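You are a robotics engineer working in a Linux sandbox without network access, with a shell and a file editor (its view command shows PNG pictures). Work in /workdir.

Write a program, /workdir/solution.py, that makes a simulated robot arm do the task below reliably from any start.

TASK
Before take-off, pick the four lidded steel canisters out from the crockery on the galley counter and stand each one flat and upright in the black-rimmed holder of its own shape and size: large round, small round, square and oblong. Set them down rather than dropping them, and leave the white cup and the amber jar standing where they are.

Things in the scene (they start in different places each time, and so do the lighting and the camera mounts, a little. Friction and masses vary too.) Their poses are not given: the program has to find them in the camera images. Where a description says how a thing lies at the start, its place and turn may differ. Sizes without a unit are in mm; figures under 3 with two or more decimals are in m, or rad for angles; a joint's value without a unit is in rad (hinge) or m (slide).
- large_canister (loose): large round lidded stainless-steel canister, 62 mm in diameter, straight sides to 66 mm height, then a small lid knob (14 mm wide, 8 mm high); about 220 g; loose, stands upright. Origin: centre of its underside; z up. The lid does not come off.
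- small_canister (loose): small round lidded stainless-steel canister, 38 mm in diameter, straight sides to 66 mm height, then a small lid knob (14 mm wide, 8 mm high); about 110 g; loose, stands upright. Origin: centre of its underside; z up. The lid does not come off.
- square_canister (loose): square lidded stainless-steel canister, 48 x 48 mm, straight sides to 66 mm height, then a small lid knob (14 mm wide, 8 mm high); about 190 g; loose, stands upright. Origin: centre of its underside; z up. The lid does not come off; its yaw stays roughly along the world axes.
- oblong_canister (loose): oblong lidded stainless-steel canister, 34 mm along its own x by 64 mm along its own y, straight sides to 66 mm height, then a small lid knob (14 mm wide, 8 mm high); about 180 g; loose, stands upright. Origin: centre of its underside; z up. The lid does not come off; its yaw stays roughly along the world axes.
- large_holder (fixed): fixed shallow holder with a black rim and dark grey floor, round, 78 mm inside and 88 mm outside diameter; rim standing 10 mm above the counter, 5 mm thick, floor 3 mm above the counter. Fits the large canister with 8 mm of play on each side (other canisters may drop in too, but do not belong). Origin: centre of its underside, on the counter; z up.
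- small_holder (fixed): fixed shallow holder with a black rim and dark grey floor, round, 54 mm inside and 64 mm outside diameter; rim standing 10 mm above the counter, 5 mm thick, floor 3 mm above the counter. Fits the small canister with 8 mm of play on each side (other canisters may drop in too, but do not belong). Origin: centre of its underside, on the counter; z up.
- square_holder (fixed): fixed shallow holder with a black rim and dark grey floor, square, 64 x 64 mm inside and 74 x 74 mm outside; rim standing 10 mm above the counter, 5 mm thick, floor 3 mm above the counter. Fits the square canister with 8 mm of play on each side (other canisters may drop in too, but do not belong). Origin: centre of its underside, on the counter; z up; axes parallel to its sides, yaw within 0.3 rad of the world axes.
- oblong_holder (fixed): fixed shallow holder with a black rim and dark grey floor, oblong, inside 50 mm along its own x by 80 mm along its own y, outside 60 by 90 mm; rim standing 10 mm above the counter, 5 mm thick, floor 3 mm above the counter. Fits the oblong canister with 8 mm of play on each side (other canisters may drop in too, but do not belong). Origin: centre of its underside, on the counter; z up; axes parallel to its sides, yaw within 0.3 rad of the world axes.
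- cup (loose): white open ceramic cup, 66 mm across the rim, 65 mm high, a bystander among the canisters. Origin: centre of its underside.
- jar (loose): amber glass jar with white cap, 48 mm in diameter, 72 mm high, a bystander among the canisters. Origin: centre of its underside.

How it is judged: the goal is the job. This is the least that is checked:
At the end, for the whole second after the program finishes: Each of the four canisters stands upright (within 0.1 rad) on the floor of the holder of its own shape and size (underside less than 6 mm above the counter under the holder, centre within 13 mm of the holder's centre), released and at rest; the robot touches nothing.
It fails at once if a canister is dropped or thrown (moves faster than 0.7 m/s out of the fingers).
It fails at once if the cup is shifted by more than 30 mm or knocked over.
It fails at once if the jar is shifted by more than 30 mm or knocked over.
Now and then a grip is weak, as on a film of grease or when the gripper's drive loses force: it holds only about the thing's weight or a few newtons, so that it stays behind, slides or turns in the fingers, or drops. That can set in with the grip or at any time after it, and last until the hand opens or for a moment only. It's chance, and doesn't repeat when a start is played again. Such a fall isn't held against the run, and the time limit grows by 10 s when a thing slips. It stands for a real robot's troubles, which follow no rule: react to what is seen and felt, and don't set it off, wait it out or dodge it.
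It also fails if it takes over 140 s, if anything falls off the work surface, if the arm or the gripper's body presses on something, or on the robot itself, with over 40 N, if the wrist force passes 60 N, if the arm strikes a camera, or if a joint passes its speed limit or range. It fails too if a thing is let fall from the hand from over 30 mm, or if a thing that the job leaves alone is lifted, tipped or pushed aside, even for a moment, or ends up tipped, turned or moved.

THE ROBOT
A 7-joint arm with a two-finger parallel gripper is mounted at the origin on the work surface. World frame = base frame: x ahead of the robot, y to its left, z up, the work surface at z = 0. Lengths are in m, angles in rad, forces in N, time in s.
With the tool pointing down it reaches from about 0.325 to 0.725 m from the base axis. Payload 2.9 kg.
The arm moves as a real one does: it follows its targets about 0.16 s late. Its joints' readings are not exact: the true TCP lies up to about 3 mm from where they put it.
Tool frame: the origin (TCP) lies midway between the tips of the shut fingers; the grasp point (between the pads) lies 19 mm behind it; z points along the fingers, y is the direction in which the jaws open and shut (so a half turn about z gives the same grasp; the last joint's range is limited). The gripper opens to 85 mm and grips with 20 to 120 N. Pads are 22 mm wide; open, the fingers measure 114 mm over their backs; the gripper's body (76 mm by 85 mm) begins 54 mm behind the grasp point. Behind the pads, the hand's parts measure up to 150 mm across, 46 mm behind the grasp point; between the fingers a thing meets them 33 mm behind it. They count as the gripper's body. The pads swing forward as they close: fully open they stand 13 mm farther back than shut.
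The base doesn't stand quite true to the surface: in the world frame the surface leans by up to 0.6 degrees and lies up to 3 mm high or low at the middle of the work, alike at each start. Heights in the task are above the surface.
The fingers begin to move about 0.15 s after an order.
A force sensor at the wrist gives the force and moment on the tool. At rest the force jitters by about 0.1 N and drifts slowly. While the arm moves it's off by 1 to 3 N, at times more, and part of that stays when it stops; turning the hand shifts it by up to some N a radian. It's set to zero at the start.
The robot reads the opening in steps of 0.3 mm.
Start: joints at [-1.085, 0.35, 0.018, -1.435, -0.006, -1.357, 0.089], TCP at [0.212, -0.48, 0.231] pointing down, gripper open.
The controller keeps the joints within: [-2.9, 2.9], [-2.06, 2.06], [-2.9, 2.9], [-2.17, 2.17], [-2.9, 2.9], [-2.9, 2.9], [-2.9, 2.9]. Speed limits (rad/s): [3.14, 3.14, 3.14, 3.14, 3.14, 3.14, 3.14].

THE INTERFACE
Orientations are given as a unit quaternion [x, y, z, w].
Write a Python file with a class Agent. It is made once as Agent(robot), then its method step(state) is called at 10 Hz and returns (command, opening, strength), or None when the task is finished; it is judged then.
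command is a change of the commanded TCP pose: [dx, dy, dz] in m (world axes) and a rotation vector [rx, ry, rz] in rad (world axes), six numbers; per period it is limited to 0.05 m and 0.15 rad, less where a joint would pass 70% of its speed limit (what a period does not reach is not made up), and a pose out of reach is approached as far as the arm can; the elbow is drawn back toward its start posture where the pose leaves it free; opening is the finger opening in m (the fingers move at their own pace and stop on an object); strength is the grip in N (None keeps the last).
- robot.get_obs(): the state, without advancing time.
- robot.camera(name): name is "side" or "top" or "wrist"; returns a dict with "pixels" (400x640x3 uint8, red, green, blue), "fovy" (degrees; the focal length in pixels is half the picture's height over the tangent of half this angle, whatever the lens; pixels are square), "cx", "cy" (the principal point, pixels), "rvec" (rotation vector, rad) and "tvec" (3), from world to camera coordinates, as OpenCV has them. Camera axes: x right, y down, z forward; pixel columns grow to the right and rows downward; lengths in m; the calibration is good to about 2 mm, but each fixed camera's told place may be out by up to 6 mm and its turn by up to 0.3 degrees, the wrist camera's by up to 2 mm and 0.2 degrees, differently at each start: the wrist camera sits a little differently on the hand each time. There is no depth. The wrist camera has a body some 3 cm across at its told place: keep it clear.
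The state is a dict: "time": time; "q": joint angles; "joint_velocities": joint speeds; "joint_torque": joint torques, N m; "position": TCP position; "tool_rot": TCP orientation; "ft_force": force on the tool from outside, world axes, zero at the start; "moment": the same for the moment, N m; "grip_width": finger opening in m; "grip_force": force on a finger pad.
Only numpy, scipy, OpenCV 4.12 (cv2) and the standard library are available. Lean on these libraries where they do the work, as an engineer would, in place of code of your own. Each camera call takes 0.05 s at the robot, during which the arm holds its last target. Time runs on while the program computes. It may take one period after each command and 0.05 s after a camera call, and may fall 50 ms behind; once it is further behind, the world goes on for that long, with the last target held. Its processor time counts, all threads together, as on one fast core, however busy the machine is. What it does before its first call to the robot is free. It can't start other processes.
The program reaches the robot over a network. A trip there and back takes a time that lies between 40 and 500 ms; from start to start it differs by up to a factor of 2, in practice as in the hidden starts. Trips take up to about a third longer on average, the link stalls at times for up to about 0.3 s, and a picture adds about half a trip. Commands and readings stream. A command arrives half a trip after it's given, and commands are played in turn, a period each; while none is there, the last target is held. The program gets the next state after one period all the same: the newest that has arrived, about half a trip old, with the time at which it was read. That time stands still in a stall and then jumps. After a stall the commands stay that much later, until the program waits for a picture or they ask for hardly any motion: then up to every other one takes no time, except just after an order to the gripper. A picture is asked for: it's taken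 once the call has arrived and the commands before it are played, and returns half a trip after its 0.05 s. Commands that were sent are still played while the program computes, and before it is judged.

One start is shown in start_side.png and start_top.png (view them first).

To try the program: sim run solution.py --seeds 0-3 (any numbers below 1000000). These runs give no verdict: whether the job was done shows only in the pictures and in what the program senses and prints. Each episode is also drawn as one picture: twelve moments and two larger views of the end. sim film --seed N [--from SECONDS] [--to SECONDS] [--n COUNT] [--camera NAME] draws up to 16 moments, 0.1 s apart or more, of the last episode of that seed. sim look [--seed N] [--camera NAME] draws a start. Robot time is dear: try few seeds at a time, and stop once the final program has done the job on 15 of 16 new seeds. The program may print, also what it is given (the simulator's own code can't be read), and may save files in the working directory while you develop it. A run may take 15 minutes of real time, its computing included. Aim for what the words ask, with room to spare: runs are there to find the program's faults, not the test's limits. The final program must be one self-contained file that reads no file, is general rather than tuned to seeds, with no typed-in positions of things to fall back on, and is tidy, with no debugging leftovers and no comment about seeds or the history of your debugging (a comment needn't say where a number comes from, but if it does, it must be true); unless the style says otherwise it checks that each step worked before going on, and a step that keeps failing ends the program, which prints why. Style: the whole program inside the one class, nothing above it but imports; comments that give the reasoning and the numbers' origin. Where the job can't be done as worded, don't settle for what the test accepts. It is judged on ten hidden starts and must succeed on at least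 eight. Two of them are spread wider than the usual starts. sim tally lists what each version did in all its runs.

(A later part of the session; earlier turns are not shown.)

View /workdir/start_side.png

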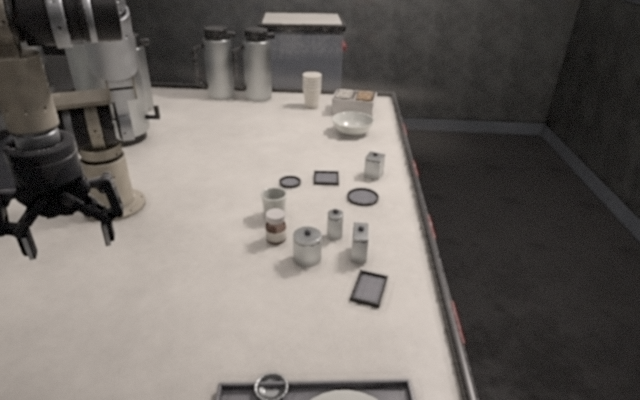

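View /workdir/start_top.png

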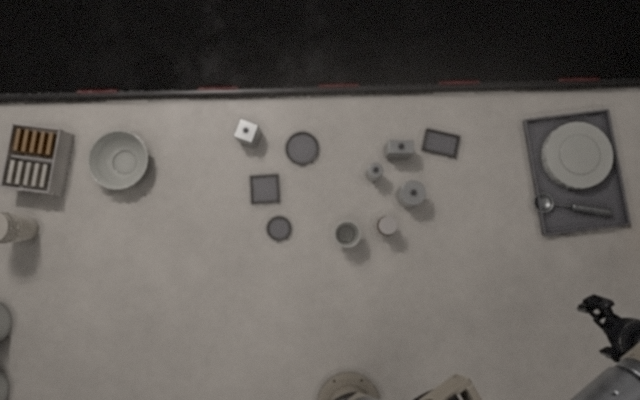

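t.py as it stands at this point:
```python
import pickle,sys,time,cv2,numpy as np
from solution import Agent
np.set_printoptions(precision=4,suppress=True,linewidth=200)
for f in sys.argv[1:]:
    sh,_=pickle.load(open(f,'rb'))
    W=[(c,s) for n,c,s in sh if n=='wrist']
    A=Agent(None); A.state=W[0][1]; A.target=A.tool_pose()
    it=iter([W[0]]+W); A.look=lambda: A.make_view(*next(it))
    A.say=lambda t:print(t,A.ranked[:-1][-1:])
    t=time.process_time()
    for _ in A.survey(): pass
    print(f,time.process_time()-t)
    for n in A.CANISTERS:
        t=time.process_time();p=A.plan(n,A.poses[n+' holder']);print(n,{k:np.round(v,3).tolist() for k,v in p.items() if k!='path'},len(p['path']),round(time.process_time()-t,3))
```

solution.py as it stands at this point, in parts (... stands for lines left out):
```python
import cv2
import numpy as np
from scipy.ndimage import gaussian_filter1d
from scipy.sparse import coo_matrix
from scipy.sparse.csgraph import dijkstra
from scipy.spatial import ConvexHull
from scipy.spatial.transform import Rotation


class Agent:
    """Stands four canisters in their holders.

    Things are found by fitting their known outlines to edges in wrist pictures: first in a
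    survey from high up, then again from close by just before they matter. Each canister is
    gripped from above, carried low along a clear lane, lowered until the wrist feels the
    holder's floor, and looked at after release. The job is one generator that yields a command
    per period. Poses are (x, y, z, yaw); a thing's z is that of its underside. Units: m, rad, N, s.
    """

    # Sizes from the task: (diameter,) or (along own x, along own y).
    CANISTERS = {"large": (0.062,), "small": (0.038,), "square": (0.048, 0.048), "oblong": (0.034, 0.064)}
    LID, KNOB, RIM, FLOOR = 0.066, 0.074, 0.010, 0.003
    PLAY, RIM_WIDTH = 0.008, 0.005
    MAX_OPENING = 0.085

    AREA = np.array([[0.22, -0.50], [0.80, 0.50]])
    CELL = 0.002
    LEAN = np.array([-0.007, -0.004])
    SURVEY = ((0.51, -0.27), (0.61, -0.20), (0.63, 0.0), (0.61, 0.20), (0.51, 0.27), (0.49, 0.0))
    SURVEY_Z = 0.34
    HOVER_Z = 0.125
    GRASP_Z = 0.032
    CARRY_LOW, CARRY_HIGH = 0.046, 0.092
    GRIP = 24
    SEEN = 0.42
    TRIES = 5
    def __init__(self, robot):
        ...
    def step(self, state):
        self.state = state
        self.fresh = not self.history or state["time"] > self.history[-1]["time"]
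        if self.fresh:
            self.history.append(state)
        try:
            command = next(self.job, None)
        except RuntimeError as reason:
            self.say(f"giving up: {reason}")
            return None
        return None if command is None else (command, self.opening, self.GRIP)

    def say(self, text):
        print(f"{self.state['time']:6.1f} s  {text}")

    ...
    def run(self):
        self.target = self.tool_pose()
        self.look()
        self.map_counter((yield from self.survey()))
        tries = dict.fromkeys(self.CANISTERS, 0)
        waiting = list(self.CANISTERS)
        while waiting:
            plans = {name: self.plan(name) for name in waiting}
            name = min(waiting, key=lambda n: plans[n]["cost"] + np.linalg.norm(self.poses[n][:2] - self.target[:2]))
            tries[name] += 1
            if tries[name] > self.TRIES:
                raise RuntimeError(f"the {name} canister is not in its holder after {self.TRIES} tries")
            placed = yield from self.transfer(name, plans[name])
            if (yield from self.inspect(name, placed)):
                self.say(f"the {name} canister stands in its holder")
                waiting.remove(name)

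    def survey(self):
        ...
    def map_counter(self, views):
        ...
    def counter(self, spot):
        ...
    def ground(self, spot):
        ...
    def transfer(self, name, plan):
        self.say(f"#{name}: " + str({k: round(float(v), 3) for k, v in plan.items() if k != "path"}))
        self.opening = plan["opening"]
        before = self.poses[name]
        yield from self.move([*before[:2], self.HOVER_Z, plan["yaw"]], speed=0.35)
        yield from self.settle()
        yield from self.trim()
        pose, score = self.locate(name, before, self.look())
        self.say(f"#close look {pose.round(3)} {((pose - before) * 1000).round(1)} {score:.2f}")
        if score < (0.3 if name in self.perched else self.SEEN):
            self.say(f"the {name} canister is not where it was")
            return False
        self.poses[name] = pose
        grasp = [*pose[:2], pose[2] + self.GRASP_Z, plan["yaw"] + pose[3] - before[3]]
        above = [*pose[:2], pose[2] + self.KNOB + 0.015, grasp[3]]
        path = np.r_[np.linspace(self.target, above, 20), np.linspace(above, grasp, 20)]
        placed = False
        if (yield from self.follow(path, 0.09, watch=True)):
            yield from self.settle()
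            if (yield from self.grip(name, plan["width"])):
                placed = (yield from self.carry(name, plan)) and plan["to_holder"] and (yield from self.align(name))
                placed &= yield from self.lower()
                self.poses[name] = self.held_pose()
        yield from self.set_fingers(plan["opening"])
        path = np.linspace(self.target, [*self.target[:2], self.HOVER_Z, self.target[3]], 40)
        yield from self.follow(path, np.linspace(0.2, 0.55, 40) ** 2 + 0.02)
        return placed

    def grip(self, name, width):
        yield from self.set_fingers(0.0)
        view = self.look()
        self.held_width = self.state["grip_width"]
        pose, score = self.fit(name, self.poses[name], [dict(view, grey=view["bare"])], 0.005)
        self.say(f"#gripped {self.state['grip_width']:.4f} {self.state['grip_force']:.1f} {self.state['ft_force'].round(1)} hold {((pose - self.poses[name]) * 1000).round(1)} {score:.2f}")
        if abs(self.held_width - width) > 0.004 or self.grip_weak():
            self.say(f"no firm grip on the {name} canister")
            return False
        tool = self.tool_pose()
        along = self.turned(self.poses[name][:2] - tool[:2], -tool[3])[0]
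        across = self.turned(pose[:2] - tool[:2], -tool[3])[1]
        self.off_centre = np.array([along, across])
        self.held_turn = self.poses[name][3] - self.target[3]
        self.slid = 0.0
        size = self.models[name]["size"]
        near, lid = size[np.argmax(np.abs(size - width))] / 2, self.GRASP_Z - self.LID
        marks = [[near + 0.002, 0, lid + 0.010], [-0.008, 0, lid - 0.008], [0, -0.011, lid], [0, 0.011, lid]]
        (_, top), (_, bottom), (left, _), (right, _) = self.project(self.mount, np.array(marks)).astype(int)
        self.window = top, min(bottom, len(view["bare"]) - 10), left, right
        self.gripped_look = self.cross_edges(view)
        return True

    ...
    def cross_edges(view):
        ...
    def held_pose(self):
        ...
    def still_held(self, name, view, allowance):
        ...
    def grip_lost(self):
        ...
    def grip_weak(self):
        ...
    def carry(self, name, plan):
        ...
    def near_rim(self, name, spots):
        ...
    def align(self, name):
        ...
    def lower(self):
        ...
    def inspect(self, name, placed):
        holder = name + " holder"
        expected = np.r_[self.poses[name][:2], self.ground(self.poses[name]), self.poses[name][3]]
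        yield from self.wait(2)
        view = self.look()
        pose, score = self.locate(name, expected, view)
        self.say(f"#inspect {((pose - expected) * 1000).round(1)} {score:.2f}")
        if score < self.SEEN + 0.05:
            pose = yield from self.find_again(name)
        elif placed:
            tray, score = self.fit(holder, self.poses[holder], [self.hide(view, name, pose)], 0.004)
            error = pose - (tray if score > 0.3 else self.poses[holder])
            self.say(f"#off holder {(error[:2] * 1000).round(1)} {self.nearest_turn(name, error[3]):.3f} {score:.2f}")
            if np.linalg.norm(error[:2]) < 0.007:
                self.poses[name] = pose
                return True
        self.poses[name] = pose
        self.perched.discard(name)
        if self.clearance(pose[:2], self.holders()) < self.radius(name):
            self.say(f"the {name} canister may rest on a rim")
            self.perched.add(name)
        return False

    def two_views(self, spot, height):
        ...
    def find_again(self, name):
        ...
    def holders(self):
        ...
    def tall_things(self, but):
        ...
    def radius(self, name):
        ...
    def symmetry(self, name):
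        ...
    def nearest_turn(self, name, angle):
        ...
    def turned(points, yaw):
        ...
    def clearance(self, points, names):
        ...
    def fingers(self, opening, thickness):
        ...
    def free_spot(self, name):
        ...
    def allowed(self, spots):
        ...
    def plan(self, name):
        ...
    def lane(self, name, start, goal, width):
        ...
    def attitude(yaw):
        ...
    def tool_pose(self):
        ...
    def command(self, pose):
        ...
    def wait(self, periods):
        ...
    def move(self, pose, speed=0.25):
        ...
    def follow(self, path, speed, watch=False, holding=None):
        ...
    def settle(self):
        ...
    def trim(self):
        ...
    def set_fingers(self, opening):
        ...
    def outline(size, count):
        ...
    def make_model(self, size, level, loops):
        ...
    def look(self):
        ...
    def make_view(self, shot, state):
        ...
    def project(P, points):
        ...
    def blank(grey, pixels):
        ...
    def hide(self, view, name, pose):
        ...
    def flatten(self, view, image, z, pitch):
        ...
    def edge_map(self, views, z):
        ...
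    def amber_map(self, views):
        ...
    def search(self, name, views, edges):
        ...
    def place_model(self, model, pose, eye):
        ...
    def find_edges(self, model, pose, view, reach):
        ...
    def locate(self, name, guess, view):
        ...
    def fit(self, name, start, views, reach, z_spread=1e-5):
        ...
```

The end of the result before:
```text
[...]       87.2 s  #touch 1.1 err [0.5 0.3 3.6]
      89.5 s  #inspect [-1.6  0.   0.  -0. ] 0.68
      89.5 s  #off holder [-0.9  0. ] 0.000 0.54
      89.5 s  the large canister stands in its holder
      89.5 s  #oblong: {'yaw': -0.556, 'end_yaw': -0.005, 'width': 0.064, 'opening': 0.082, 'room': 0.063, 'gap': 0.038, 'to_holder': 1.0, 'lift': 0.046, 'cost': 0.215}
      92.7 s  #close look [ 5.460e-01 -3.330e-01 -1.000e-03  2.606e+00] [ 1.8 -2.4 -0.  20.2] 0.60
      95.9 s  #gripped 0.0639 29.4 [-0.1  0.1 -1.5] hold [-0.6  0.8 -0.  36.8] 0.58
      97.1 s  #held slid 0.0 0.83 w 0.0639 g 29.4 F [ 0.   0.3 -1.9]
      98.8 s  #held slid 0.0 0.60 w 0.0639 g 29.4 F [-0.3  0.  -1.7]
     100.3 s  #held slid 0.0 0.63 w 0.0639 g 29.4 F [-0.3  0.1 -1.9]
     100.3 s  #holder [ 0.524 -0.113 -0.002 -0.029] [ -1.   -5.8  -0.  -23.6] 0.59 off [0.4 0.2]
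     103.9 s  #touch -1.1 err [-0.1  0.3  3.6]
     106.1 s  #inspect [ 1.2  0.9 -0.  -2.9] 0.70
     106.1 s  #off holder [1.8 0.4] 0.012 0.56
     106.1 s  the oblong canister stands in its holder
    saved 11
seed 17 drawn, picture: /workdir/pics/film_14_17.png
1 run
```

```bash
cd /workdir; cp solution.py draft.py; cat > solution.py <<'E'
import cv2
import numpy as np
from scipy.ndimage import gaussian_filter1d
from scipy.sparse import coo_matrix
from scipy.sparse.csgraph import dijkstra
from scipy.spatial import ConvexHull
from scipy.spatial.transform import Rotation


class Agent:
    """Stands four canisters in their holders.

    Things are found by fitting their known outlines to edges in wrist pictures (the fixed cameras
    are too blurred for 8 mm of play): first in a survey from high up, then again from close by
    just before they matter. Each canister is gripped from above, carried along a clear lane,
    lowered until the wrist feels the holder's floor, and looked at after release. One that slips
    is set down or found again, and gripped anew.

    The job is one generator that yields a command per period. A pose is (x, y, z, yaw): for the
    tool that of the TCP pointing down, for a thing that of its underside. Units: m, rad, N, s.
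    """

    # Sizes from the task. An outline is (diameter,) or (along own x, along own y).
    CANISTERS = {"large": (0.062,), "small": (0.038,), "square": (0.048, 0.048), "oblong": (0.034, 0.064)}
    HOLDERS = ("large holder", "small holder", "square holder", "oblong holder")
    LID, KNOB, RIM, FLOOR = 0.066, 0.074, 0.010, 0.003
    PLAY, RIM_WIDTH = 0.008, 0.005
    MAX_OPENING = 0.085
    REACH = (0.325, 0.725)

    # The searched part of the counter holds all of the reach in front; it is mapped in 2 mm cells.
    AREA = np.array([[0.22, -0.50], [0.80, 0.50]])
    CELL = 0.002
    # From this height a picture spans about 0.6 m by 0.3 m of lids, so six views overlap well.
    SURVEY = np.array([(0.50, -0.27), (0.61, -0.20), (0.63, 0.0), (0.61, 0.20), (0.50, 0.27), (0.47, 0.0)])
    SURVEY_Z = 0.34
    # The counter's slope along x and y as the arm has it, measured from touch-down heights. It is
    # the same at each start; the counter's level is measured in the survey.
    SLOPE = np.array([-0.007, -0.004])

    # The fingertips clear the knobs by 50 mm, and what is under them is in mid-picture.
    HOVER_Z = 0.125
    # TCP above the canister's underside. The pads then hold the upper half, over the centre of
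    # mass, and the knob stays 10 mm short of the hand's parts between the fingers.
    GRASP_Z = 0.032
    # The pads overlap the canister by up to 34 mm and a rim is 10 mm high: lifted by 46 mm, a
    # canister that slips leaves the pads before it can be dragged against anything and toppled.
    # Where there is no lane between the tall things, it is lifted over them.
    LIFT, LIFT_OVER = 0.046, 0.092
    # Ten times the heaviest canister's weight, yet it yields before the wrist's 60 N limit.
    GRIP = 24
    # Fit score above which a thing counts as seen. Right fits mostly score 0.5 to 0.7 and wrong
    # ones under 0.4.
    SEEN = 0.42
    TRIES = 5

    def __init__(self, robot):
        cv2.setNumThreads(1)
        self.robot = robot
        self.models = self.make_models()
        self.poses = {}
        self.perched = set()        # canisters that may rest on a rim
        self.history = []           # states with distinct times, the newest last
        self.state = self.fresh = None
        self.target = None          # tool pose that the commands sent so far add up to
        self.opening = self.MAX_OPENING
        self.mount = None           # projection from the tool frame into the wrist picture
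        self.level = self.fence = None
        self.held = None            # what is known of the canister in the hand
        self.job = self.run()

    def step(self, state):
        self.state = state
        self.fresh = not self.history or state["time"] > self.history[-1]["time"]
        if self.fresh:
            self.history = self.history[-9:] + [state]
        try:
            command = next(self.job, None)
        except RuntimeError as reason:
            self.say(f"giving up: {reason}")
            return None
        return None if command is None else (command, self.opening, self.GRIP)

    def say(self, text):
        print(f"{self.state['time']:6.1f} s  {text}")

    # ------------------------------------------------------------------ the job

    def run(self):
        self.target = self.tool_pose()
        self.look()  # the arm is at rest, so this picture tells how the camera sits on the hand
        yield from self.map_counter()
        tries = dict.fromkeys(self.CANISTERS, 0)
        waiting = list(self.CANISTERS)
        while waiting:
            # The easiest and nearest first: each one moved may make room for the others.
            plans = {name: self.plan(name) for name in waiting}
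            name = min(waiting, key=lambda n: plans[n]["cost"] + np.linalg.norm(self.poses[n][:2] - self.target[:2]))
            if tries[name] == self.TRIES:
                raise RuntimeError(f"the {name} canister is not in its holder after {self.TRIES} tries")
            tries[name] += 1
            placed = yield from self.transfer(name, plans[name])
            if (yield from self.inspect(name, placed)):
                waiting.remove(name)
        self.say("all four canisters stand in their holders")

    def survey(self, shift=0.0):
        self.opening = self.MAX_OPENING
        views = []
        for x, y in self.SURVEY:
            yield from self.move([x + shift, y, self.SURVEY_Z, 0.0], 0.4)
            yield from self.wait(3)
            views.append(self.look())
        return views

    def map_counter(self):
        """Finds all ten things; if one is in doubt, more views from nearer the base are added."""
        # The pale cup and jar stand out less from the counter than steel and black do.
        needed = {**dict.fromkeys((*self.HOLDERS, *self.CANISTERS), self.SEEN), "cup": 0.3, "jar": 0.15}
        views = []
        for shift in (0.0, -0.07):
            views += yield from self.survey(shift)
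            edges = {z: self.edge_map(views, z) for z in (self.RIM / 2, self.LID)}
            self.poses, missing = {}, []
            for name in needed:
                pose, score = self.search(name, views, edges[self.models[name]["level"]])
                if score > needed[name]:
                    self.poses[name] = pose
                else:
                    missing.append(name)
            if not missing:
                break
        else:
            raise RuntimeError(f"cannot find: {', '.join(missing)}")
        # One thing's height is only good to some 3 mm, so all ten are pooled.
        spots = np.array(list(self.poses.values()))
        self.level = np.median(spots[:, 2] - spots[:, :2] @ self.SLOPE)
        for pose in self.poses.values():
            pose[2] = self.counter(pose)
        # Other crockery lies farther out, so lanes keep to the hull of the things and the base.
        self.fence = ConvexHull(np.r_[spots[:, :2], [[0, 0]]]).equations

    def transfer(self, name, plan):
        """One try, which ends with the hand open and up. True if it was set down in its holder."""
        self.opening = plan["opening"]
        before = self.poses[name]
        yield from self.travel([*before[:2], self.HOVER_Z, plan["yaw"]])
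        yield from self.settle()
        yield from self.trim()
        pose, score = self.locate(name, before, self.look())
        if score < (0.3 if name in self.perched else self.SEEN):  # a tilted lid fits less well
            self.say(f"the {name} canister is not where it was")
            return False
        self.poses[name] = pose
        grasp = [*pose[:2], pose[2] + self.GRASP_Z, plan["yaw"] + pose[3] - before[3]]
        above = [*pose[:2], pose[2] + self.KNOB + 0.015, grasp[3]]
        descent = np.r_[np.linspace(self.target, above, 20), np.linspace(above, grasp, 20)]
        placed = False
        if (yield from self.follow(descent, 0.09, feel=True)):
            yield from self.settle()
            if (yield from self.grip(name, plan["width"])):
                placed = (yield from self.carry(plan)) and plan["to_holder"] and (yield from self.align())
                placed &= yield from self.set_down()
                self.poses[name] = self.held_pose()
                self.held = None
        yield from self.set_fingers(plan["opening"])
        # The arm jerks some 4 mm sideways when it starts fast, so it leaves the canister slowly.
        ascent = np.linspace(self.target, [*self.target[:2], self.HOVER_Z, self.target[3]], 40)
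        yield from self.follow(ascent, np.geomspace(0.06, 0.32, 40))
        return placed

    def carry(self, plan):
        """Lifts and follows the lane, checking the hold after the lift and short of the holder.

        Those checks are made over bare counter, where a slipped canister can simply be set down.
        """
        path = plan["path"].copy()
        path[:, 2] = self.counter(path) + self.GRASP_Z + plan["lift"]
        # The close look has moved the start a little; the difference fades out along the lane.
        path += np.outer(np.linspace(1, 0, len(path)), (self.target - path[0]) * [1, 1, 0, 1])
        if not (yield from self.follow(np.linspace(self.target, path[0], 20), 0.10)):
            return False
        clear = np.flatnonzero(~self.near_rim(self.held["name"], path))
        halt = clear[-1] if len(clear) and clear[-1] > 6 else 0  # no halt within 30 mm of the start
        for leg in (path[:halt + 1], path[halt:]):
            if len(leg) > 1:
                yield from self.wait(2)
                if not self.still_held(self.look(), 0.004):
                    return False
                # At 0.17 m/s a canister that lands has too little energy to tip over its edge.
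                if not (yield from self.follow(leg, 0.17, feel=True)):
                    return False
        yield from self.wait(3)
        return True

    def align(self):
        """Measures the holder from above it and centres the canister over it."""
        name = self.held["name"]
        holder = name + " holder"
        view = self.look()
        if not self.still_held(view, 0.007):
            return False
        pose, score = self.locate(holder, self.poses[holder], self.hide(view, name, self.held_pose()))
        yaw = self.target[3]
        if score > 0.3:  # only half the rim shows past the canister
            yaw += pose[3] - self.poses[holder][3]
            self.poses[holder] = pose
        centre = self.poses[holder][:2] - self.turned(self.held["offset"], yaw)
        yield from self.move([*centre, self.target[2], yaw], 0.05)
        return True

    def set_down(self):
        """Lowers the canister until the wrist feels it stand. False if it met something too high.

        Contact is stiff (about 6 N/mm) and felt some 0.4 s late, so the last millimetres go at
        7 mm/s, and not at all while the link stalls.
        """
        if self.grip_lost():
            return True
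        rest = self.ground(self.target) + self.GRASP_Z
        yield from self.settle()
        hanging = np.mean([state["ft_force"][2] for state in self.history[-3:]])
        while self.target[2] > rest - 0.008:  # a slippery canister slides up without any push back
            height = self.state["position"][2]
            if self.grip_lost() or self.state["ft_force"][2] - hanging > 3.5:
                yield self.command([*self.target[:2], height - 0.0005, self.target[3]])  # ease off
                # Touch-down is foreseen to about 2 mm, and a rim is met 7 mm before the floor.
                if height - rest < 0.004 or self.grip_lost():
                    return True
                self.still_held(self.look(), 0.004)
                return height - rest - self.held["slid"] < 0.004
            to_go = self.target[2] - rest - self.held["slid"] - 0.003
            drop = np.clip(0.25 * to_go, 0.0007, 0.004) if self.fresh else 0.0
            yield self.command(self.target - [0, 0, drop, 0])
        return True

    def inspect(self, name, placed):
        """Looks where the canister has come to stand. True if that is flat in its holder."""
        holder = name + " holder"
        expected = np.r_[self.poses[name][:2], self.ground(self.poses[name]), self.poses[name][3]]
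        yield from self.wait(2)
        view = self.look()
        pose, score = self.locate(name, expected, view)
        if score < self.SEEN + 0.05:  # stricter, as the best of several fits to anything may pass
            pose = yield from self.find_again(name)
        self.poses[name] = pose
        self.perched.discard(name)
        if placed:
            rim, score = self.fit(holder, self.poses[holder], [self.hide(view, name, pose)], 0.004)
            miss = np.linalg.norm((pose - (rim if score > 0.3 else self.poses[holder]))[:2])
            if miss < self.PLAY:
                self.say(f"the {name} canister stands in its holder, {1000 * miss:.1f} mm off centre")
                return True
        # A canister with one edge on a rim leans inward, so that its lid can still look centred.
        # Without a clean touch-down it is therefore first stood on bare counter, to right itself.
        if self.clearance(pose[:2], self.HOLDERS) < self.radius(name):
            self.say(f"the {name} canister may rest on a rim")
            self.perched.add(name)
        return False

    def look_around(self, spot):
        """Two views of the surroundings of a spot, the second toward the middle of the reach."""
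        yaw = self.target[3]
        sides = [spot[:2] + self.turned(np.array([-0.03, y]), yaw) for y in (-0.10, 0.10)]
        views = []
        for place in (spot[:2], min(sides, key=lambda p: abs(np.linalg.norm(p) - np.mean(self.REACH)))):
            yield from self.move([*place, 0.22, yaw], 0.3)
            yield from self.wait(3)
            views.append(self.look())
        return views

    def find_again(self, name):
        """Searches near where a canister was lost, then everywhere. It may have come to lean."""
        self.say(f"looking for the {name} canister")
        for looking in (self.look_around(self.poses[name]), self.survey()):
            views = yield from looking
            pose, _ = self.search(name, views, self.edge_map(views, self.LID))
            pose, score = self.fit(name, np.r_[pose, 0, 0], views, 0.004, z_spread=0.005)
            if score > self.SEEN + 0.05:
                return np.r_[pose[:2], self.ground(pose), pose[3]]
        raise RuntimeError(f"the {name} canister is not standing anywhere; it may have fallen over")

    # ------------------------------------------------------------------ the hold

    def grip(self, name, width):
        """Closes the fingers, checks width and force, and notes how the canister sits in them."""
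        yield from self.set_fingers(0.0)
        view = self.look()
        if abs(self.state["grip_width"] - width) > 0.004 or self.grip_weak():
            self.say(f"no firm grip on the {name} canister")
            return False
        # Closing centres the canister between the pads but leaves it where it was along them.
        tool = self.tool_pose()
        pose, _ = self.fit(name, self.poses[name], [dict(view, grey=view["unmasked"])], 0.005)
        along = self.turned(self.poses[name][:2] - tool[:2], -tool[3])[0]
        across = self.turned(pose[:2] - tool[:2], -tool[3])[1]
        # A strip of the picture from the seam under the lid's near edge to the knob.
        size = self.models[name]["size"]
        near, lid = size[np.argmax(np.abs(size - width))] / 2, self.GRASP_Z - self.LID
        marks = [[near + 0.002, 0, lid + 0.010], [-0.008, 0, lid - 0.008], [0, -0.011, lid], [0, 0.011, lid]]
        (_, top), (_, bottom), (left, _), (right, _) = self.project(self.mount, np.array(marks)).astype(int)
        self.held = dict(name=name, width=self.state["grip_width"], offset=np.array([along, across]),
                         turn=self.poses[name][3] - self.target[3], slid=0.0,
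                         strip=(top, bottom, left, right), edges=self.level_edges(view))
        return True

    def held_pose(self):
        x, y, z, yaw = self.target
        centre = self.turned(self.held["offset"], yaw) + [x, y]
        return np.r_[centre, z - self.GRASP_Z - self.held["slid"], yaw + self.held["turn"]]

    def still_held(self, view, allowance):
        """A firmly held canister stands still in the picture; sliding moves it up 1.5 pixels a mm."""
        top, bottom, left, right = self.held["strip"]
        match = cv2.matchTemplate(self.level_edges(view)[top - 50:bottom + 10, left - 3:right + 3],
                                  self.held["edges"][top:bottom, left:right], cv2.TM_CCOEFF_NORMED)
        _, likeness, _, (_, row) = cv2.minMaxLoc(match)
        slid = (50 - row) / 1500
        self.held["slid"] = np.clip(slid, 0, 0.025)
        # Changing glare alone brings the likeness down to about 0.5.
        if likeness > 0.35 and abs(slid) < allowance and not self.grip_lost():
            return True
        self.say(f"the {self.held['name']} canister has slipped")
        return False

    def grip_lost(self):
        return self.state["grip_width"] < self.held["width"] - 0.004

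    def grip_weak(self):
        return self.state["grip_force"] < 0.6 * self.GRIP

    # ------------------------------------------------------------------ geometry and planning

    @staticmethod
    def turned(points, yaw):
        c, s = np.cos(yaw), np.sin(yaw)
        x, y = points[..., 0], points[..., 1]
        return np.stack([c * x - s * y, s * x + c * y], axis=-1)

    def counter(self, spots):
        return spots[..., :2] @ self.SLOPE + self.level

    def ground(self, spot):
        """Height at which a canister stands at a spot: on the counter or on a holder's floor."""
        return self.counter(spot) + self.FLOOR * (self.clearance(spot[:2], self.HOLDERS) < 0)

    def tall_things(self, but):
        return tuple(name for name in (*self.CANISTERS, "cup", "jar") if name != but)

    def radius(self, name):
        return np.linalg.norm(self.models[name]["size"]) / 2

    def symmetry(self, name):
        """The least turn that leaves the outline as it was; 0 for a round one."""
        size = self.models[name]["size"]
        return 0.0 if len(size) == 1 else np.pi / 2 if size[0] == size[1] else np.pi

    def clearance(self, points, names):
        """Distance of points from the nearest outline of the named things, negative inside."""
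        gaps = []
        for name in names:
            pose, size = self.poses[name], self.models[name]["size"]
            local = self.turned(points - pose[:2], -pose[3])
            if len(size) == 1:
                gaps.append(np.linalg.norm(local, axis=-1) - size[0] / 2)
            else:
                beyond = np.abs(local) - size / 2
                gaps.append(np.linalg.norm(beyond.clip(0), axis=-1) + np.minimum(beyond.max(axis=-1), 0))
        return np.min(gaps, axis=0)

    def near_rim(self, name, spots, margin=0.008):
        return self.clearance(spots[..., :2], self.HOLDERS) < self.radius(name) + margin

    def allowed(self, spots):
        reach = np.linalg.norm(spots, axis=-1)
        fenced = (spots @ self.fence[:, :2].T + self.fence[:, 2]).max(axis=-1) < 0.02
        return fenced & (reach > self.REACH[0]) & (reach < self.REACH[1])

    def free_spot(self, name):
        """The nearest place where the canister has 25 mm of bare counter all round."""
        spots = self.poses[name][:2] + np.mgrid[-0.4:0.4:0.01, -0.4:0.4:0.01].reshape(2, -1).T
        free = self.clearance(spots, self.tall_things(name) + self.HOLDERS) > self.radius(name) + 0.025
        distance = np.linalg.norm(spots - self.poses[name][:2], axis=1)
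        spot = spots[np.argmin(distance + ~(free & self.allowed(spots)))]
        return np.r_[spot, self.counter(spot), self.poses[name][3]]

    @staticmethod
    def fingers(opening, thickness):
        """Points on the two fingers as seen from above, in the tool frame."""
        return np.array([[x, side * (opening / 2 + y)] for x in (-0.013, 0, 0.013)
                         for y in (0, thickness / 2, thickness) for side in (-1, 1)])

    def grasp_options(self, name, start, goal):
        """Rows of (tool yaw at the start, tool yaw at the goal, width gripped)."""
        size, period = self.models[name]["size"], self.symmetry(name)
        if not period:
            yaws = np.radians(np.arange(-150, 151, 15))
            return np.array([(a, b, size[0]) for a in yaws for b in yaws if abs(a - b) < 1.6])
        turn = (goal[3] - start[3] + period / 2) % period - period / 2
        options = []
        for quarter in range(-4, 4):
            yaw = start[3] % period + quarter * np.pi / 2
            options += [(yaw, yaw + turn + k * period, size[(quarter + 1) % 2]) for k in (-1, 0, 1)]
        return np.array(options)

    def plan(self, name):
        """Chooses the hand's turn at both ends, the lane between them and the carrying height."""
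        to_holder = name not in self.perched
        start = self.poses[name]
        goal = self.poses[name + " holder"] if to_holder else self.free_spot(name)
        others = self.tall_things(name)
        yaw, end_yaw, width = self.grasp_options(name, start, goal).T
        opening = np.minimum(width + 0.018, self.MAX_OPENING)  # 9 mm a side for errors of about 3
        # Little turning and the narrower grip are preferred, but room for the fingers counts far
        # more. They are taken 30 mm thick, as at their knuckles, which pass just over the lids.
        cost = 0.1 * np.abs(end_yaw - yaw) + 0.03 * np.abs(yaw - self.target[3]) + 2 * width
        for spot, angle in ((start, yaw), (goal, end_yaw)):
            footprint = self.turned(np.array([self.fingers(o, 0.030) for o in opening]), angle[:, None])
            gap = self.clearance(footprint + spot[:2], others).min(axis=1)
            cost += 30 * (0.015 - gap).clip(0) + 100 * (-gap).clip(0)
            # The last joint is centred when the tool's x points away from the base; its limit is 2.9.
            cost += 10 * (np.abs(angle - np.arctan2(spot[1], spot[0])) - 1.9).clip(0)
        best = np.argmin(cost)
        lane = self.lane(name, start[:2], goal[:2], width[best])
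        path = np.c_[lane, np.zeros(len(lane)), np.linspace(yaw[best], end_yaw[best], len(lane))]
        body = self.turned(self.outline(self.models[name]["size"], 24)[0], start[3] - yaw[best])
        swept = self.turned(np.r_[body, self.fingers(width[best], 0.018)], path[:, 3:]) + path[:, None, :2]
        lane_clear = self.clearance(swept, others).min() > 0.012  # survey error plus tracking error
        return dict(yaw=yaw[best], width=width[best], opening=opening[best], path=path, to_holder=to_holder,
                    lift=self.LIFT if lane_clear else self.LIFT_OVER, cost=cost[best] + (0 if lane_clear else 2))

    def lane(self, name, start, goal, width):
        """Cheapest way over a 10 mm grid, smoothed, with a point every 5 mm.

        It keeps 25 mm from tall things where it can, and off the rims, on which a canister
        that dropped would topple.
        """
        grid = np.stack(np.meshgrid(*(np.arange(*span, 0.01) for span in self.AREA.T), indexing="ij"), axis=-1)
        girth = max(self.radius(name), width / 2 + 0.020)
        squeeze = (girth + 0.025 - self.clearance(grid, self.tall_things(name))).clip(0) / 0.025
        toll = (1 + 30 * squeeze ** 2 + 4 * self.near_rim(name, grid, 0.016) + 100 * ~self.allowed(grid)).ravel()
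        node = np.arange(toll.size).reshape(squeeze.shape)
        links = []
        for dx, dy in ((1, 0), (0, 1), (1, 1), (1, -1), (2, 1), (2, -1), (1, 2), (1, -2)):
            a, b = node[:-2, 2:-2].ravel(), np.roll(node, (-dx, -dy), axis=(0, 1))[:-2, 2:-2].ravel()
            links.append((np.hypot(dx, dy) * (toll[a] + toll[b]), a, b))
        weight, a, b = (np.concatenate(part) for part in zip(*links))
        spots = grid.reshape(-1, 2)
        first, last = (np.argmin(np.linalg.norm(spots - end, axis=1)) for end in (start, goal))
        _, toward_goal = dijkstra(coo_matrix((weight, (a, b)), shape=(toll.size,) * 2), directed=False,
                                  indices=last, return_predecessors=True)
        chain = [first]
        while chain[-1] != last:
            chain.append(toward_goal[chain[-1]])
        corners = np.r_[[start], spots[chain[1:-1]], [goal]]
        length = np.r_[0, np.cumsum(np.linalg.norm(np.diff(corners, axis=0), axis=1))]
        marks = np.linspace(0, length[-1], int(length[-1] / 0.005) + 2)
        line = np.stack([np.interp(marks, length, axis) for axis in corners.T], axis=1)
        # Mirroring the line through its ends keeps them in place under the smoothing.
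        padded = np.pad(line, ((12, 12), (0, 0)), mode="reflect", reflect_type="odd")
        return gaussian_filter1d(padded, 3, axis=0)[12:-12]

    # ------------------------------------------------------------------ motion

    def tool_pose(self):
        x_axis = Rotation.from_quat(self.state["tool_rot"]).apply([1, 0, 0])
        return np.r_[self.state["position"], np.arctan2(x_axis[1], x_axis[0])]

    def command(self, pose):
        change = pose - self.target
        self.target = np.array(pose)
        return np.r_[change[:3], 0, 0, change[3]]

    @staticmethod
    def wait(periods):
        for _ in range(periods):
            yield np.zeros(6)

    def move(self, pose, speed):
        yield from self.follow(np.linspace(self.target, pose, 60), speed, mind_grip=False)

    def travel(self, pose):
        """Moves the empty hand on an arc about the base, which never leaves the reach."""
        ends = [(np.hypot(x, y), np.arctan2(y, x), z, yaw) for x, y, z, yaw in (self.target, pose)]
        reach, bearing, z, yaw = np.linspace(*ends, 60).T
        yield from self.follow(np.c_[reach * np.cos(bearing), reach * np.sin(bearing), z, yaw], 0.35)

    def follow(self, path, speed, feel=False, mind_grip=True):
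        """Plays a path of tool poses. False if it broke off, for a slip or (with feel) a knock."""
        steps = np.diff(path, axis=0)
        distance = np.linalg.norm(steps[:, :3], axis=1)
        pace = np.broadcast_to(speed, len(path))[1:]
        # Turning at 1.1 rad/s stays under the controller's 0.15 rad a period.
        clock = np.r_[0, np.cumsum(np.maximum(distance / pace, np.abs(steps[:, 3]) / 1.1) + 1e-9)]
        ticks = np.linspace(0, clock[-1], int(np.ceil(clock[-1] / 0.1)) + 1)[1:]
        poses = np.stack([np.interp(ticks, clock, axis) for axis in path.T], axis=1)
        # A running mean over this many periods rounds off the start and the stop.
        ramp = 5 if pace.max() > 0.25 else 4 if distance.sum() > 0.03 else 2
        poses = np.r_[[path[0]] * (ramp - 1), poses, [path[-1]] * (ramp - 1)]
        force = self.state["ft_force"]
        for i in range(len(poses) - ramp + 1):
            if self.held and mind_grip:
                name = self.held["name"]
                if self.grip_lost():
                    self.say(f"the {name} canister has left the fingers")
                    return False
                # Above a rim is the worst place to stop, so a weak grip goes on past it.
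                if self.grip_weak() and not (feel and self.near_rim(name, self.target)):
                    self.say(f"the grip on the {name} canister has weakened")
                    return False
            if feel and np.linalg.norm(self.state["ft_force"] - force) > 8:  # moving alone gives 1 to 3 N
                self.say("the hand has met something and backs off")
                yield from self.move(np.r_[self.history[-3]["position"], self.target[3]], 0.2)
                return False
            yield self.command(poses[i:i + ramp].mean(axis=0))
        return True

    def settle(self):
        """Waits until the arm is at rest on its target, and makes up motion the controller cut.

        The arm hunts by some 3 mm by itself; only errors over 6 mm are taken for lost motion.
        """
        for _ in range(3):
            for count in range(20):
                recent = np.array([state["position"] for state in self.history[-3:]])
                error = self.target[:3] - recent[-1]
                arrived = np.linalg.norm(error) < 0.005 or count >= 12
                if count >= 2 and arrived and np.ptp(recent, axis=0).max() < 0.0015:
                    break
                yield np.zeros(6)
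            if np.linalg.norm(error) < 0.006:
                return
            yield np.r_[error.clip(-0.025, 0.025), 0, 0, 0]
        raise RuntimeError(f"the arm does not reach {self.target[:3].round(3)}")

    def trim(self):
        """Takes out part of the steady offset between commands and readings; all of it would hunt."""
        error = self.target[:3] - self.state["position"]
        wanted = Rotation.from_euler("xz", [np.pi, self.target[3]])
        twist = (wanted * Rotation.from_quat(self.state["tool_rot"]).inv()).as_rotvec()
        yield np.r_[error * [0.3, 0.3, 0.8], 0.7 * twist]

    def set_fingers(self, opening):
        """Waits until the fingers have opened as far as ordered, or closed and come to a stop."""
        start = self.state["grip_width"]
        self.opening = opening
        for _ in range(25):
            yield np.zeros(6)
            before, now = (state["grip_width"] for state in self.history[-2:])
            if abs(now - opening) < 0.002 or (opening == 0 and now < start - 0.003 and abs(now - before) < 0.0005):
                return
        if opening > self.state["grip_width"]:
            raise RuntimeError("the fingers do not open")

    # ------------------------------------------------------------------ vision

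    @staticmethod
    def outline(size, count):
        """Points on a circle or rectangle about the origin, and their outward normals."""
        if len(size) == 1:
            angle = np.arange(count) * 2 * np.pi / count
            normal = np.c_[np.cos(angle), np.sin(angle)]
            return normal * size[0] / 2, normal
        normal = np.repeat([[1.0, 0], [0, 1], [-1, 0], [0, -1]], count // 4, axis=0)
        along = np.tile(np.linspace(-0.9, 0.9, count // 4), 4)[:, None]
        return (normal + along * normal[:, ::-1]) * np.array(size) / 2, normal

    def make_models(self):
        """Each thing is a footprint, a height to search at, and one or two loops of edge points.

        A loop is (outline, height of its foot, height of its top, sign, points). The sign is +1
        where the picture gets brighter outward, -1 where darker, and 0 for steel, which may be
        either. The cup's bore and the jar's cap were sized from pictures.
        """
        def model(size, level, *loops):
            rows = np.vstack([np.c_[np.hstack(self.outline(shape, count)), np.tile([foot, top, sign, i], (count, 1))]
                              for i, (shape, foot, top, sign, count) in enumerate(loops)])
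            return dict(size=np.array(size), level=level, point=rows[:, :2], normal=rows[:, 2:4],
                        foot=rows[:, 4], top=rows[:, 5], sign=rows[:, 6], loop=rows[:, 7].astype(int))

        models = {"cup": model((0.066,), self.LID, ((0.066,), 0.065, 0.065, -1, 40), ((0.060,), 0.065, 0.065, 1, 40)),
                  "jar": model((0.048,), self.LID, ((0.044,), 0.072, 0.072, -1, 48))}
        for name, size in self.CANISTERS.items():
            inside = np.array(size) + 2 * self.PLAY
            outside = inside + 2 * self.RIM_WIDTH
            models[name] = model(size, self.LID, (size, self.LID, self.LID, 0, 48),
                                 ((0.014,), self.LID, self.KNOB, 1, 16))
            models[name + " holder"] = model(outside, self.RIM / 2, (outside, 0, self.RIM, 1, 48),
                                             (inside, self.FLOOR, self.RIM, -1, 32))
        return models

    def look(self):
        """Takes a wrist picture. Its grey values are logarithmic, so that edges are as strong in
        shade as in light, and NaN where the fingers are in the way."""
        shot = self.robot.camera("wrist")
        state = self.state = self.robot.get_obs()
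        focal = len(shot["pixels"]) / 2 / np.tan(np.radians(shot["fovy"]) / 2)
        rotation = Rotation.from_rotvec(shot["rvec"]).as_matrix()
        camera = np.array([[focal, 0, shot["cx"]], [0, focal, shot["cy"]], [0, 0, 1]]) @ np.c_[rotation, shot["tvec"]]
        if self.mount is None:
            tool = np.c_[Rotation.from_quat(state["tool_rot"]).as_matrix(), state["position"]]
            self.mount = camera @ np.r_[tool, [[0, 0, 0, 1]]]
        grey = cv2.cvtColor(shot["pixels"], cv2.COLOR_RGB2GRAY).astype(np.float32)
        unmasked = np.log(cv2.GaussianBlur(grey, (0, 0), 0.7) + 25)  # the 25 tames noise in the dark
        grey = unmasked.copy()
        # Corners of a pad and of the links behind it, as (half width, outward, along) from the
        # fingertip, sized to cover them in the pictures. The tip draws back 13 mm as it opens.
        pad = ((0.012, -0.001, 0.001), (0.012, 0.009, 0.001), (0.013, -0.001, -0.045), (0.013, 0.018, -0.03))
        links = ((0.017, 0, -0.036), (0.017, 0.036, -0.04), (0.017, 0.045, -0.055), (0, 0, -0.06), (0, 0.07, -0.06))
        half = max(state["grip_width"], 0) / 2
        tip = -0.013 * (2 * half / self.MAX_OPENING) ** 2.5
        for side in (-1, 1):
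            for part in (pad, links):
                corners = [(sign * x, side * (half + y), tip + z) for x, y, z in part for sign in (-1, 1)]
                self.blank(grey, self.project(self.mount, np.array(corners)))
        return dict(pixels=shot["pixels"], grey=grey, unmasked=unmasked, camera=camera, eye=-rotation.T @ shot["tvec"])

    @staticmethod
    def project(camera, points):
        pixel = points @ camera[:, :3].T + camera[:, 3]
        return pixel[..., :2] / pixel[..., 2:]

    @staticmethod
    def blank(grey, pixels):
        cv2.fillConvexPoly(grey, cv2.convexHull(np.round(pixels).astype(np.int32)), np.nan)

    def hide(self, view, name, pose):
        """The view with a canister blanked out, so that its edges are not taken for a rim's."""
        ring = self.turned(self.outline(self.models[name]["size"] + 0.002, 32)[0], pose[3]) + pose[:2]
        body = np.vstack([np.c_[ring, np.full(len(ring), pose[2] + z)] for z in (0, self.LID)])
        grey = view["grey"].copy()
        self.blank(grey, self.project(view["camera"], body))
        return dict(view, grey=grey)

    @staticmethod
    def gradient(grey):
        """Gradient scaled to length 1 on edges; it fades out below 2 % a pixel, where noise rules."""
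        gx, gy = (cv2.Sobel(grey, -1, *order, scale=1 / 8) for order in ((1, 0), (0, 1)))
        length = np.sqrt(gx * gx + gy * gy + 0.02 ** 2)
        return gx / length, gy / length

    def level_edges(self, view):
        return self.gradient(cv2.GaussianBlur(view["unmasked"], (0, 0), 0.8))[1] ** 2

    def flatten(self, view, image, z, pitch):
        """A picture redrawn as a map of the area, true to scale for whatever lies at height z."""
        shape = np.round((self.AREA[1] - self.AREA[0]) / pitch).astype(int)
        x, y = self.AREA[0] + (pitch - self.CELL) / 2
        grid = np.array([[pitch, 0, x], [0, pitch, y], [0, 0, z], [0, 0, 1]])
        return cv2.warpPerspective(image, view["camera"] @ grid, tuple(shape),
                                   flags=cv2.INTER_LINEAR | cv2.WARP_INVERSE_MAP, borderValue=np.nan)

    def edge_map(self, views, z):
        """Mean edge direction over the views, signed and unsigned (as a doubled angle).

        Edges at height z coincide and add up; walls, shadows and glare mostly do not.
        """
        total = seen = 0
        for view in views:
            gx, gy = self.gradient(self.flatten(view, view["grey"], z, self.CELL / 2))
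            field = cv2.merge([gx, gy, gx * gx - gy * gy, 2 * gx * gy])
            field = cv2.resize(field, None, fx=0.5, fy=0.5, interpolation=cv2.INTER_AREA)
            seen = seen + np.isfinite(field[..., :1]).astype(np.float32)
            total = total + cv2.patchNaNs(field)
        return total / (seen + 0.5)

    def amber_map(self, views):
        """Map of how much warmer than the counter the colour is, at the height of the jar's glass."""
        maps = []
        for view in views:
            colour = cv2.blur(view["pixels"], (3, 3)).astype(np.float32)
            warmth = (colour[..., 0] - colour[..., 2]) / (colour.sum(axis=2) + 60)
            warmth = (warmth - np.median(warmth[::8, ::8]) - 0.03).clip(0) * np.isfinite(view["grey"])
            maps.append(np.nan_to_num(self.flatten(view, warmth, 0.045, self.CELL)))
        return cv2.GaussianBlur(np.max(maps, axis=0), (0, 0), 0.02 / self.CELL)

    def search(self, name, views, edges):
        """Slides a model over the edge map, fits its five best places and keeps the best fit."""
        model = self.models[name]
        half = int(self.radius(name) / self.CELL) + 2
        yaws = np.arange(0, self.symmetry(name) + 0.01, np.pi / 20)
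        if name in self.HOLDERS and len(yaws) > 1:
            yaws = np.arange(-0.36, 0.37, 0.12)  # holders lie within 0.3 rad of the axes
        scores = []
        for yaw in yaws:
            col, row = np.round(self.turned(model["point"], yaw) / self.CELL + half).astype(int).T
            (nx, ny), sign = self.turned(model["normal"], yaw).T, model["sign"]
            expected = np.c_[sign * nx, sign * ny, (sign == 0) * (nx * nx - ny * ny), (sign == 0) * 2 * nx * ny]
            stencil = np.zeros((2 * half + 1, 2 * half + 1, 4), np.float32)
            np.add.at(stencil, (row, col), expected)
            scores.append(cv2.matchTemplate(edges, stencil, cv2.TM_CCORR))
        best, which = np.max(scores, axis=0), np.argmax(scores, axis=0)
        spots = self.AREA[0] + (np.indices(best.shape)[::-1].transpose(1, 2, 0) + half) * self.CELL
        # No two things share a place, except a canister and a holder.
        rivals = [n for n in self.poses if n != name and not (name in self.CANISTERS and n in self.HOLDERS)]
        if rivals:
            best[self.clearance(spots, rivals) < 0.005] = 0
        if name == "jar":
            # Its white cap can all but vanish against the counter, so its colour narrows the search;
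            # the red marks on the counter's edge lie beyond the reach.
            within = np.linalg.norm(spots, axis=-1) < self.REACH[1] + 0.035
            amber = self.amber_map(views)[half:-half, half:-half] * within
            best[amber < 0.4 * amber.max()] = 0
        fits = []
        for _ in range(5):
            col, row = cv2.minMaxLoc(best)[3]
            fits.append(self.fit(name, np.r_[spots[row, col], 0, yaws[which[row, col]]], views, 0.005, z_spread=0.01))
            cv2.circle(best, (col, row), 10, 0, -1)
        return max(fits, key=lambda fit: fit[1])

    def locate(self, name, guess, view):
        """Fit in one close view, from several starts, as the survey can be out by 6 mm."""
        starts = [guess + [dx, dy, 0, 0] for dx in (0, -0.005, 0.005) for dy in (0, -0.005, 0.005)]
        return max((self.fit(name, start, [view], 0.005) for start in starts), key=lambda fit: fit[1])

    def find_edges(self, model, pose, view, reach):
        """Looks along each model point's normal for the nearest strong edge.

        Returns per point: the distance to that edge, how the point moves along its normal with
        the pose, a weight from 0 to 1, whether it is in sight, and the loop it belongs to.
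        """
        arm, normal = self.turned(model["point"], pose[3]), self.turned(model["normal"], pose[3])
        # A dark wall that faces the camera ends at its foot; otherwise the edge seen is its top.
        foot_shows = np.sum((view["eye"][:2] - pose[:2] - arm) * normal, axis=1) * model["sign"] > 0
        height = np.where(foot_shows, model["foot"], model["top"])
        point = np.c_[arm, height] + pose[:3]
        if len(pose) == 6:
            point += np.c_[np.outer(height - self.LID, pose[4:]), -arm @ pose[4:]]
        step = 0.0004
        offset = np.arange(-reach - step, reach + 1.5 * step, step)
        probes = point[:, None] + offset[:, None] * np.pad(normal, ((0, 0), (0, 1)))[:, None]
        profile = cv2.remap(view["grey"], self.project(view["camera"], probes).astype(np.float32), None,
                            cv2.INTER_LINEAR, borderValue=np.nan)
        visible = np.isfinite(profile[:, np.abs(offset) < 0.0015]).all(axis=1)
        offset, slope = offset[1:-1], np.nan_to_num(profile[:, 2:] - profile[:, :-2])
        slope = np.where(model["sign"][:, None] == 0, np.abs(slope), slope * model["sign"][:, None])
        peak = np.argmax(slope * (1 - 0.5 * (offset / reach) ** 2), axis=1)
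        strength = slope[np.arange(len(peak)), peak].clip(0)
        weight = visible * strength ** 2 / (strength ** 2 + 0.025 ** 2)
        ray = point - view["eye"]
        parallax = -np.sum(ray[:, :2] * normal, axis=1) / ray[:, 2]
        spin = arm[:, 0] * normal[:, 1] - arm[:, 1] * normal[:, 0]
        lean = (height - self.LID)[:, None] * normal - parallax[:, None] * arm
        return offset[peak], np.c_[normal, parallax, spin, lean][:, :len(pose)], weight, visible, model["loop"]

    def fit(self, name, start, views, reach, z_spread=1e-5):
        """Fits a pose to the edges in the views by reweighted least squares; returns it and a score.

        The height stays as given unless z_spread frees it, which takes several views. Two more
        numbers after the pose let a canister lean about its lid. The score is the share of points
        that lie on an edge, in the worse of the loops: a lid without a knob is no canister.
        """
        model = self.models[name]
        # A weak pull toward the start holds what the edges leave open, such as a circle's yaw.
        prior = np.diag((0.003 / np.array([0.02, 0.02, z_spread, 0.5, 0.5, 0.5][:len(start)])) ** 2)
        pose = start
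        for span in (reach, 0.003, 0.002):
            parts = zip(*(self.find_edges(model, pose, view, span) for view in views))
            gap, jacobian, weight, visible, loop = (np.concatenate(part) for part in parts)
            change = np.zeros(len(start))
            for _ in range(5):
                trust = weight / (1 + ((gap - jacobian @ change) / (span / 3)) ** 2)
                change = np.linalg.solve(jacobian.T @ (jacobian * trust[:, None]) + prior,
                                         jacobian.T @ (trust * gap) + prior @ (start - pose))
            pose = pose + change
        agree = weight * np.exp(-0.5 * ((gap - jacobian @ change) / 0.001) ** 2)
        # The added 15 % of a loop keeps a few lucky points in sight from scoring high.
        shares = np.bincount(loop, agree) / (np.bincount(loop, visible) + 0.15 * np.bincount(model["loop"]))
        return pose, shares.min()
E
cat > t.py <<'E'
import pickle,sys,time,numpy as np
from solution import Agent
np.set_printoptions(precision=3,suppress=True,linewidth=200)
for f in sys.argv[1:]:
    sh,_=pickle.load(open(f,'rb'))
    W=[(c,s) for n,c,s in sh if n=='wrist']
    W=W[:7] if len(W)>6 else [W[0]]+W
    class R:
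        i=-1
        def camera(s,n): s.i+=1; return W[s.i][0]
        def get_obs(s): return W[s.i][1]
    A=Agent(R()); A.state=W[0][1]; A.target=A.tool_pose(); A.look()
    for _ in A.map_counter(): pass
    print(f,A.level,A.poses['jar'],A.poses['cup'],[(round(A.plan(n)['yaw'],2),A.plan(n)['lift']) for n in A.CANISTERS],A.free_spot('large'))
E
python3 t.py data/p{1,2,3,4,5,7}.pkl && sim run solution.py --seeds 100-103
```

```text
data/p1.pkl -0.0003237708700170271 [ 0.492  0.138 -0.004 -0.   ] [ 0.632  0.11  -0.005  0.   ] [(np.float64(0.0), 0.046), (np.float64(0.79), 0.046), (np.float64(1.65), 0.046), (np.float64(-1.74), 0.046)] [ 0.626  0.246 -0.006 -0.   ]
data/p2.pkl 5.651697352523129e-06 [ 0.462 -0.007 -0.003  0.   ] [ 0.656 -0.045 -0.004  0.   ] [(np.float64(0.0), 0.046), (np.float64(-0.79), 0.046), (np.float64(0.19), 0.046), (np.float64(1.53), 0.046)] [ 0.368 -0.373 -0.001 -0.   ]
data/p3.pkl 0.0007094205968611358 [ 0.639  0.254 -0.005 -0.   ] [ 0.644 -0.158 -0.003  0.   ] [(np.float64(0.0), 0.046), (np.float64(0.0), 0.046), (np.float64(0.49), 0.046), (np.float64(-1.47), 0.046)] [ 0.488  0.084 -0.003  0.   ]
data/p4.pkl 0.0014373903641868692 [ 0.605  0.289 -0.004 -0.   ] [ 0.636  0.159 -0.004 -0.   ] [(np.float64(0.52), 0.046), (np.float64(0.0), 0.046), (np.float64(-0.14), 0.046), (np.float64(1.01), 0.046)] [ 0.579 -0.238 -0.002  0.   ]
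data/p5.pkl 0.0008146404147687876 [ 0.572 -0.229 -0.002  0.   ] [ 0.457 -0.153 -0.002  0.   ] [(np.float64(0.26), 0.046), (np.float64(-0.79), 0.046), (np.float64(-0.15), 0.046), (np.float64(1.64), 0.046)] [ 0.469 -0.362 -0.001 -0.   ]
data/p7.pkl -0.00012193595291887845 [ 0.461 -0.008 -0.003 -0.   ] [ 0.655 -0.045 -0.005 -0.   ] [(np.float64(0.0), 0.046), (np.float64(-0.79), 0.046), (np.float64(0.18), 0.046), (np.float64(1.51), 0.046)] [ 0.368 -0.373 -0.001 -0.   ]
seed 100: ran (72.52 s, 1.81 s of it while the program computed)
  peaks (forces smoothed over 0.04 s; joint_speed as a share of its limit): {'wrist_N': 14.62, 'joint_speed': 0.41}
  printed:
      24.8 s  the small canister stands in its holder, 3.0 mm off centre
      38.6 s  the large canister stands in its holder, 2.5 mm off centre
      55.6 s  the square canister stands in its holder, 2.2 mm off centre
      71.2 s  the oblong canister stands in its holder, 3.1 mm off centre
      71.2 s  all four canisters stand in their holders
seed 101: ran (69.56 s, 1.84 s of it while the program computed)
  peaks (forces smoothed over 0.04 s; joint_speed as a share of its limit): {'wrist_N': 13.69, 'joint_speed': 0.38}
  printed:
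      24.7 s  the small canister stands in its holder, 2.8 mm off centre
      38.1 s  the large canister stands in its holder, 1.7 mm off centre
      53.1 s  the square canister stands in its holder, 2.2 mm off centre
      68.2 s  the oblong canister stands in its holder, 3.3 mm off centre
      68.2 s  all four canisters stand in their holders
seed 102: ran (86.08 s, 2.0 s of it while the program computed)
  peaks (forces smoothed over 0.04 s; joint_speed as a share of its limit): {'wrist_N': 23.35, 'joint_speed': 0.36}
  printed:
      25.5 s  the large canister stands in its holder, 3.4 mm off centre
      32.4 s  the square canister has slipped
      35.6 s  the square canister has slipped
      53.0 s  the square canister stands in its holder, 1.6 mm off centre
      67.9 s  the small canister stands in its holder, 0.9 mm off centre
      84.7 s  the oblong canister stands in its holder, 1.2 mm off centre
      84.7 s  all four canisters stand in their holders
seed 103: ran (82.29 s, 2.02 s of it while the program computed)
  peaks (forces smoothed over 0.04 s; joint_speed as a share of its limit): {'wrist_N': 23.19, 'joint_speed': 0.33}
  printed:
      17.7 s  no firm grip on the square canister
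      33.3 s  the square canister stands in its holder, 1.6 mm off centre
      49.0 s  the oblong canister stands in its holder, 2.6 mm off centre
      66.6 s  the small canister stands in its holder, 0.6 mm off centre
      80.9 s  the large canister stands in its holder, 1.3 mm off centre
      80.9 s  all four canisters stand in their holders
seed 100 drawn, picture: /workdir/pics/film_18_100.png
seed 101 drawn, picture: /workdir/pics/film_18_101.png
seed 102 drawn, picture: /workdir/pics/film_18_102.png
seed 103 drawn, picture: /workdir/pics/film_18_103.png
4 run
```

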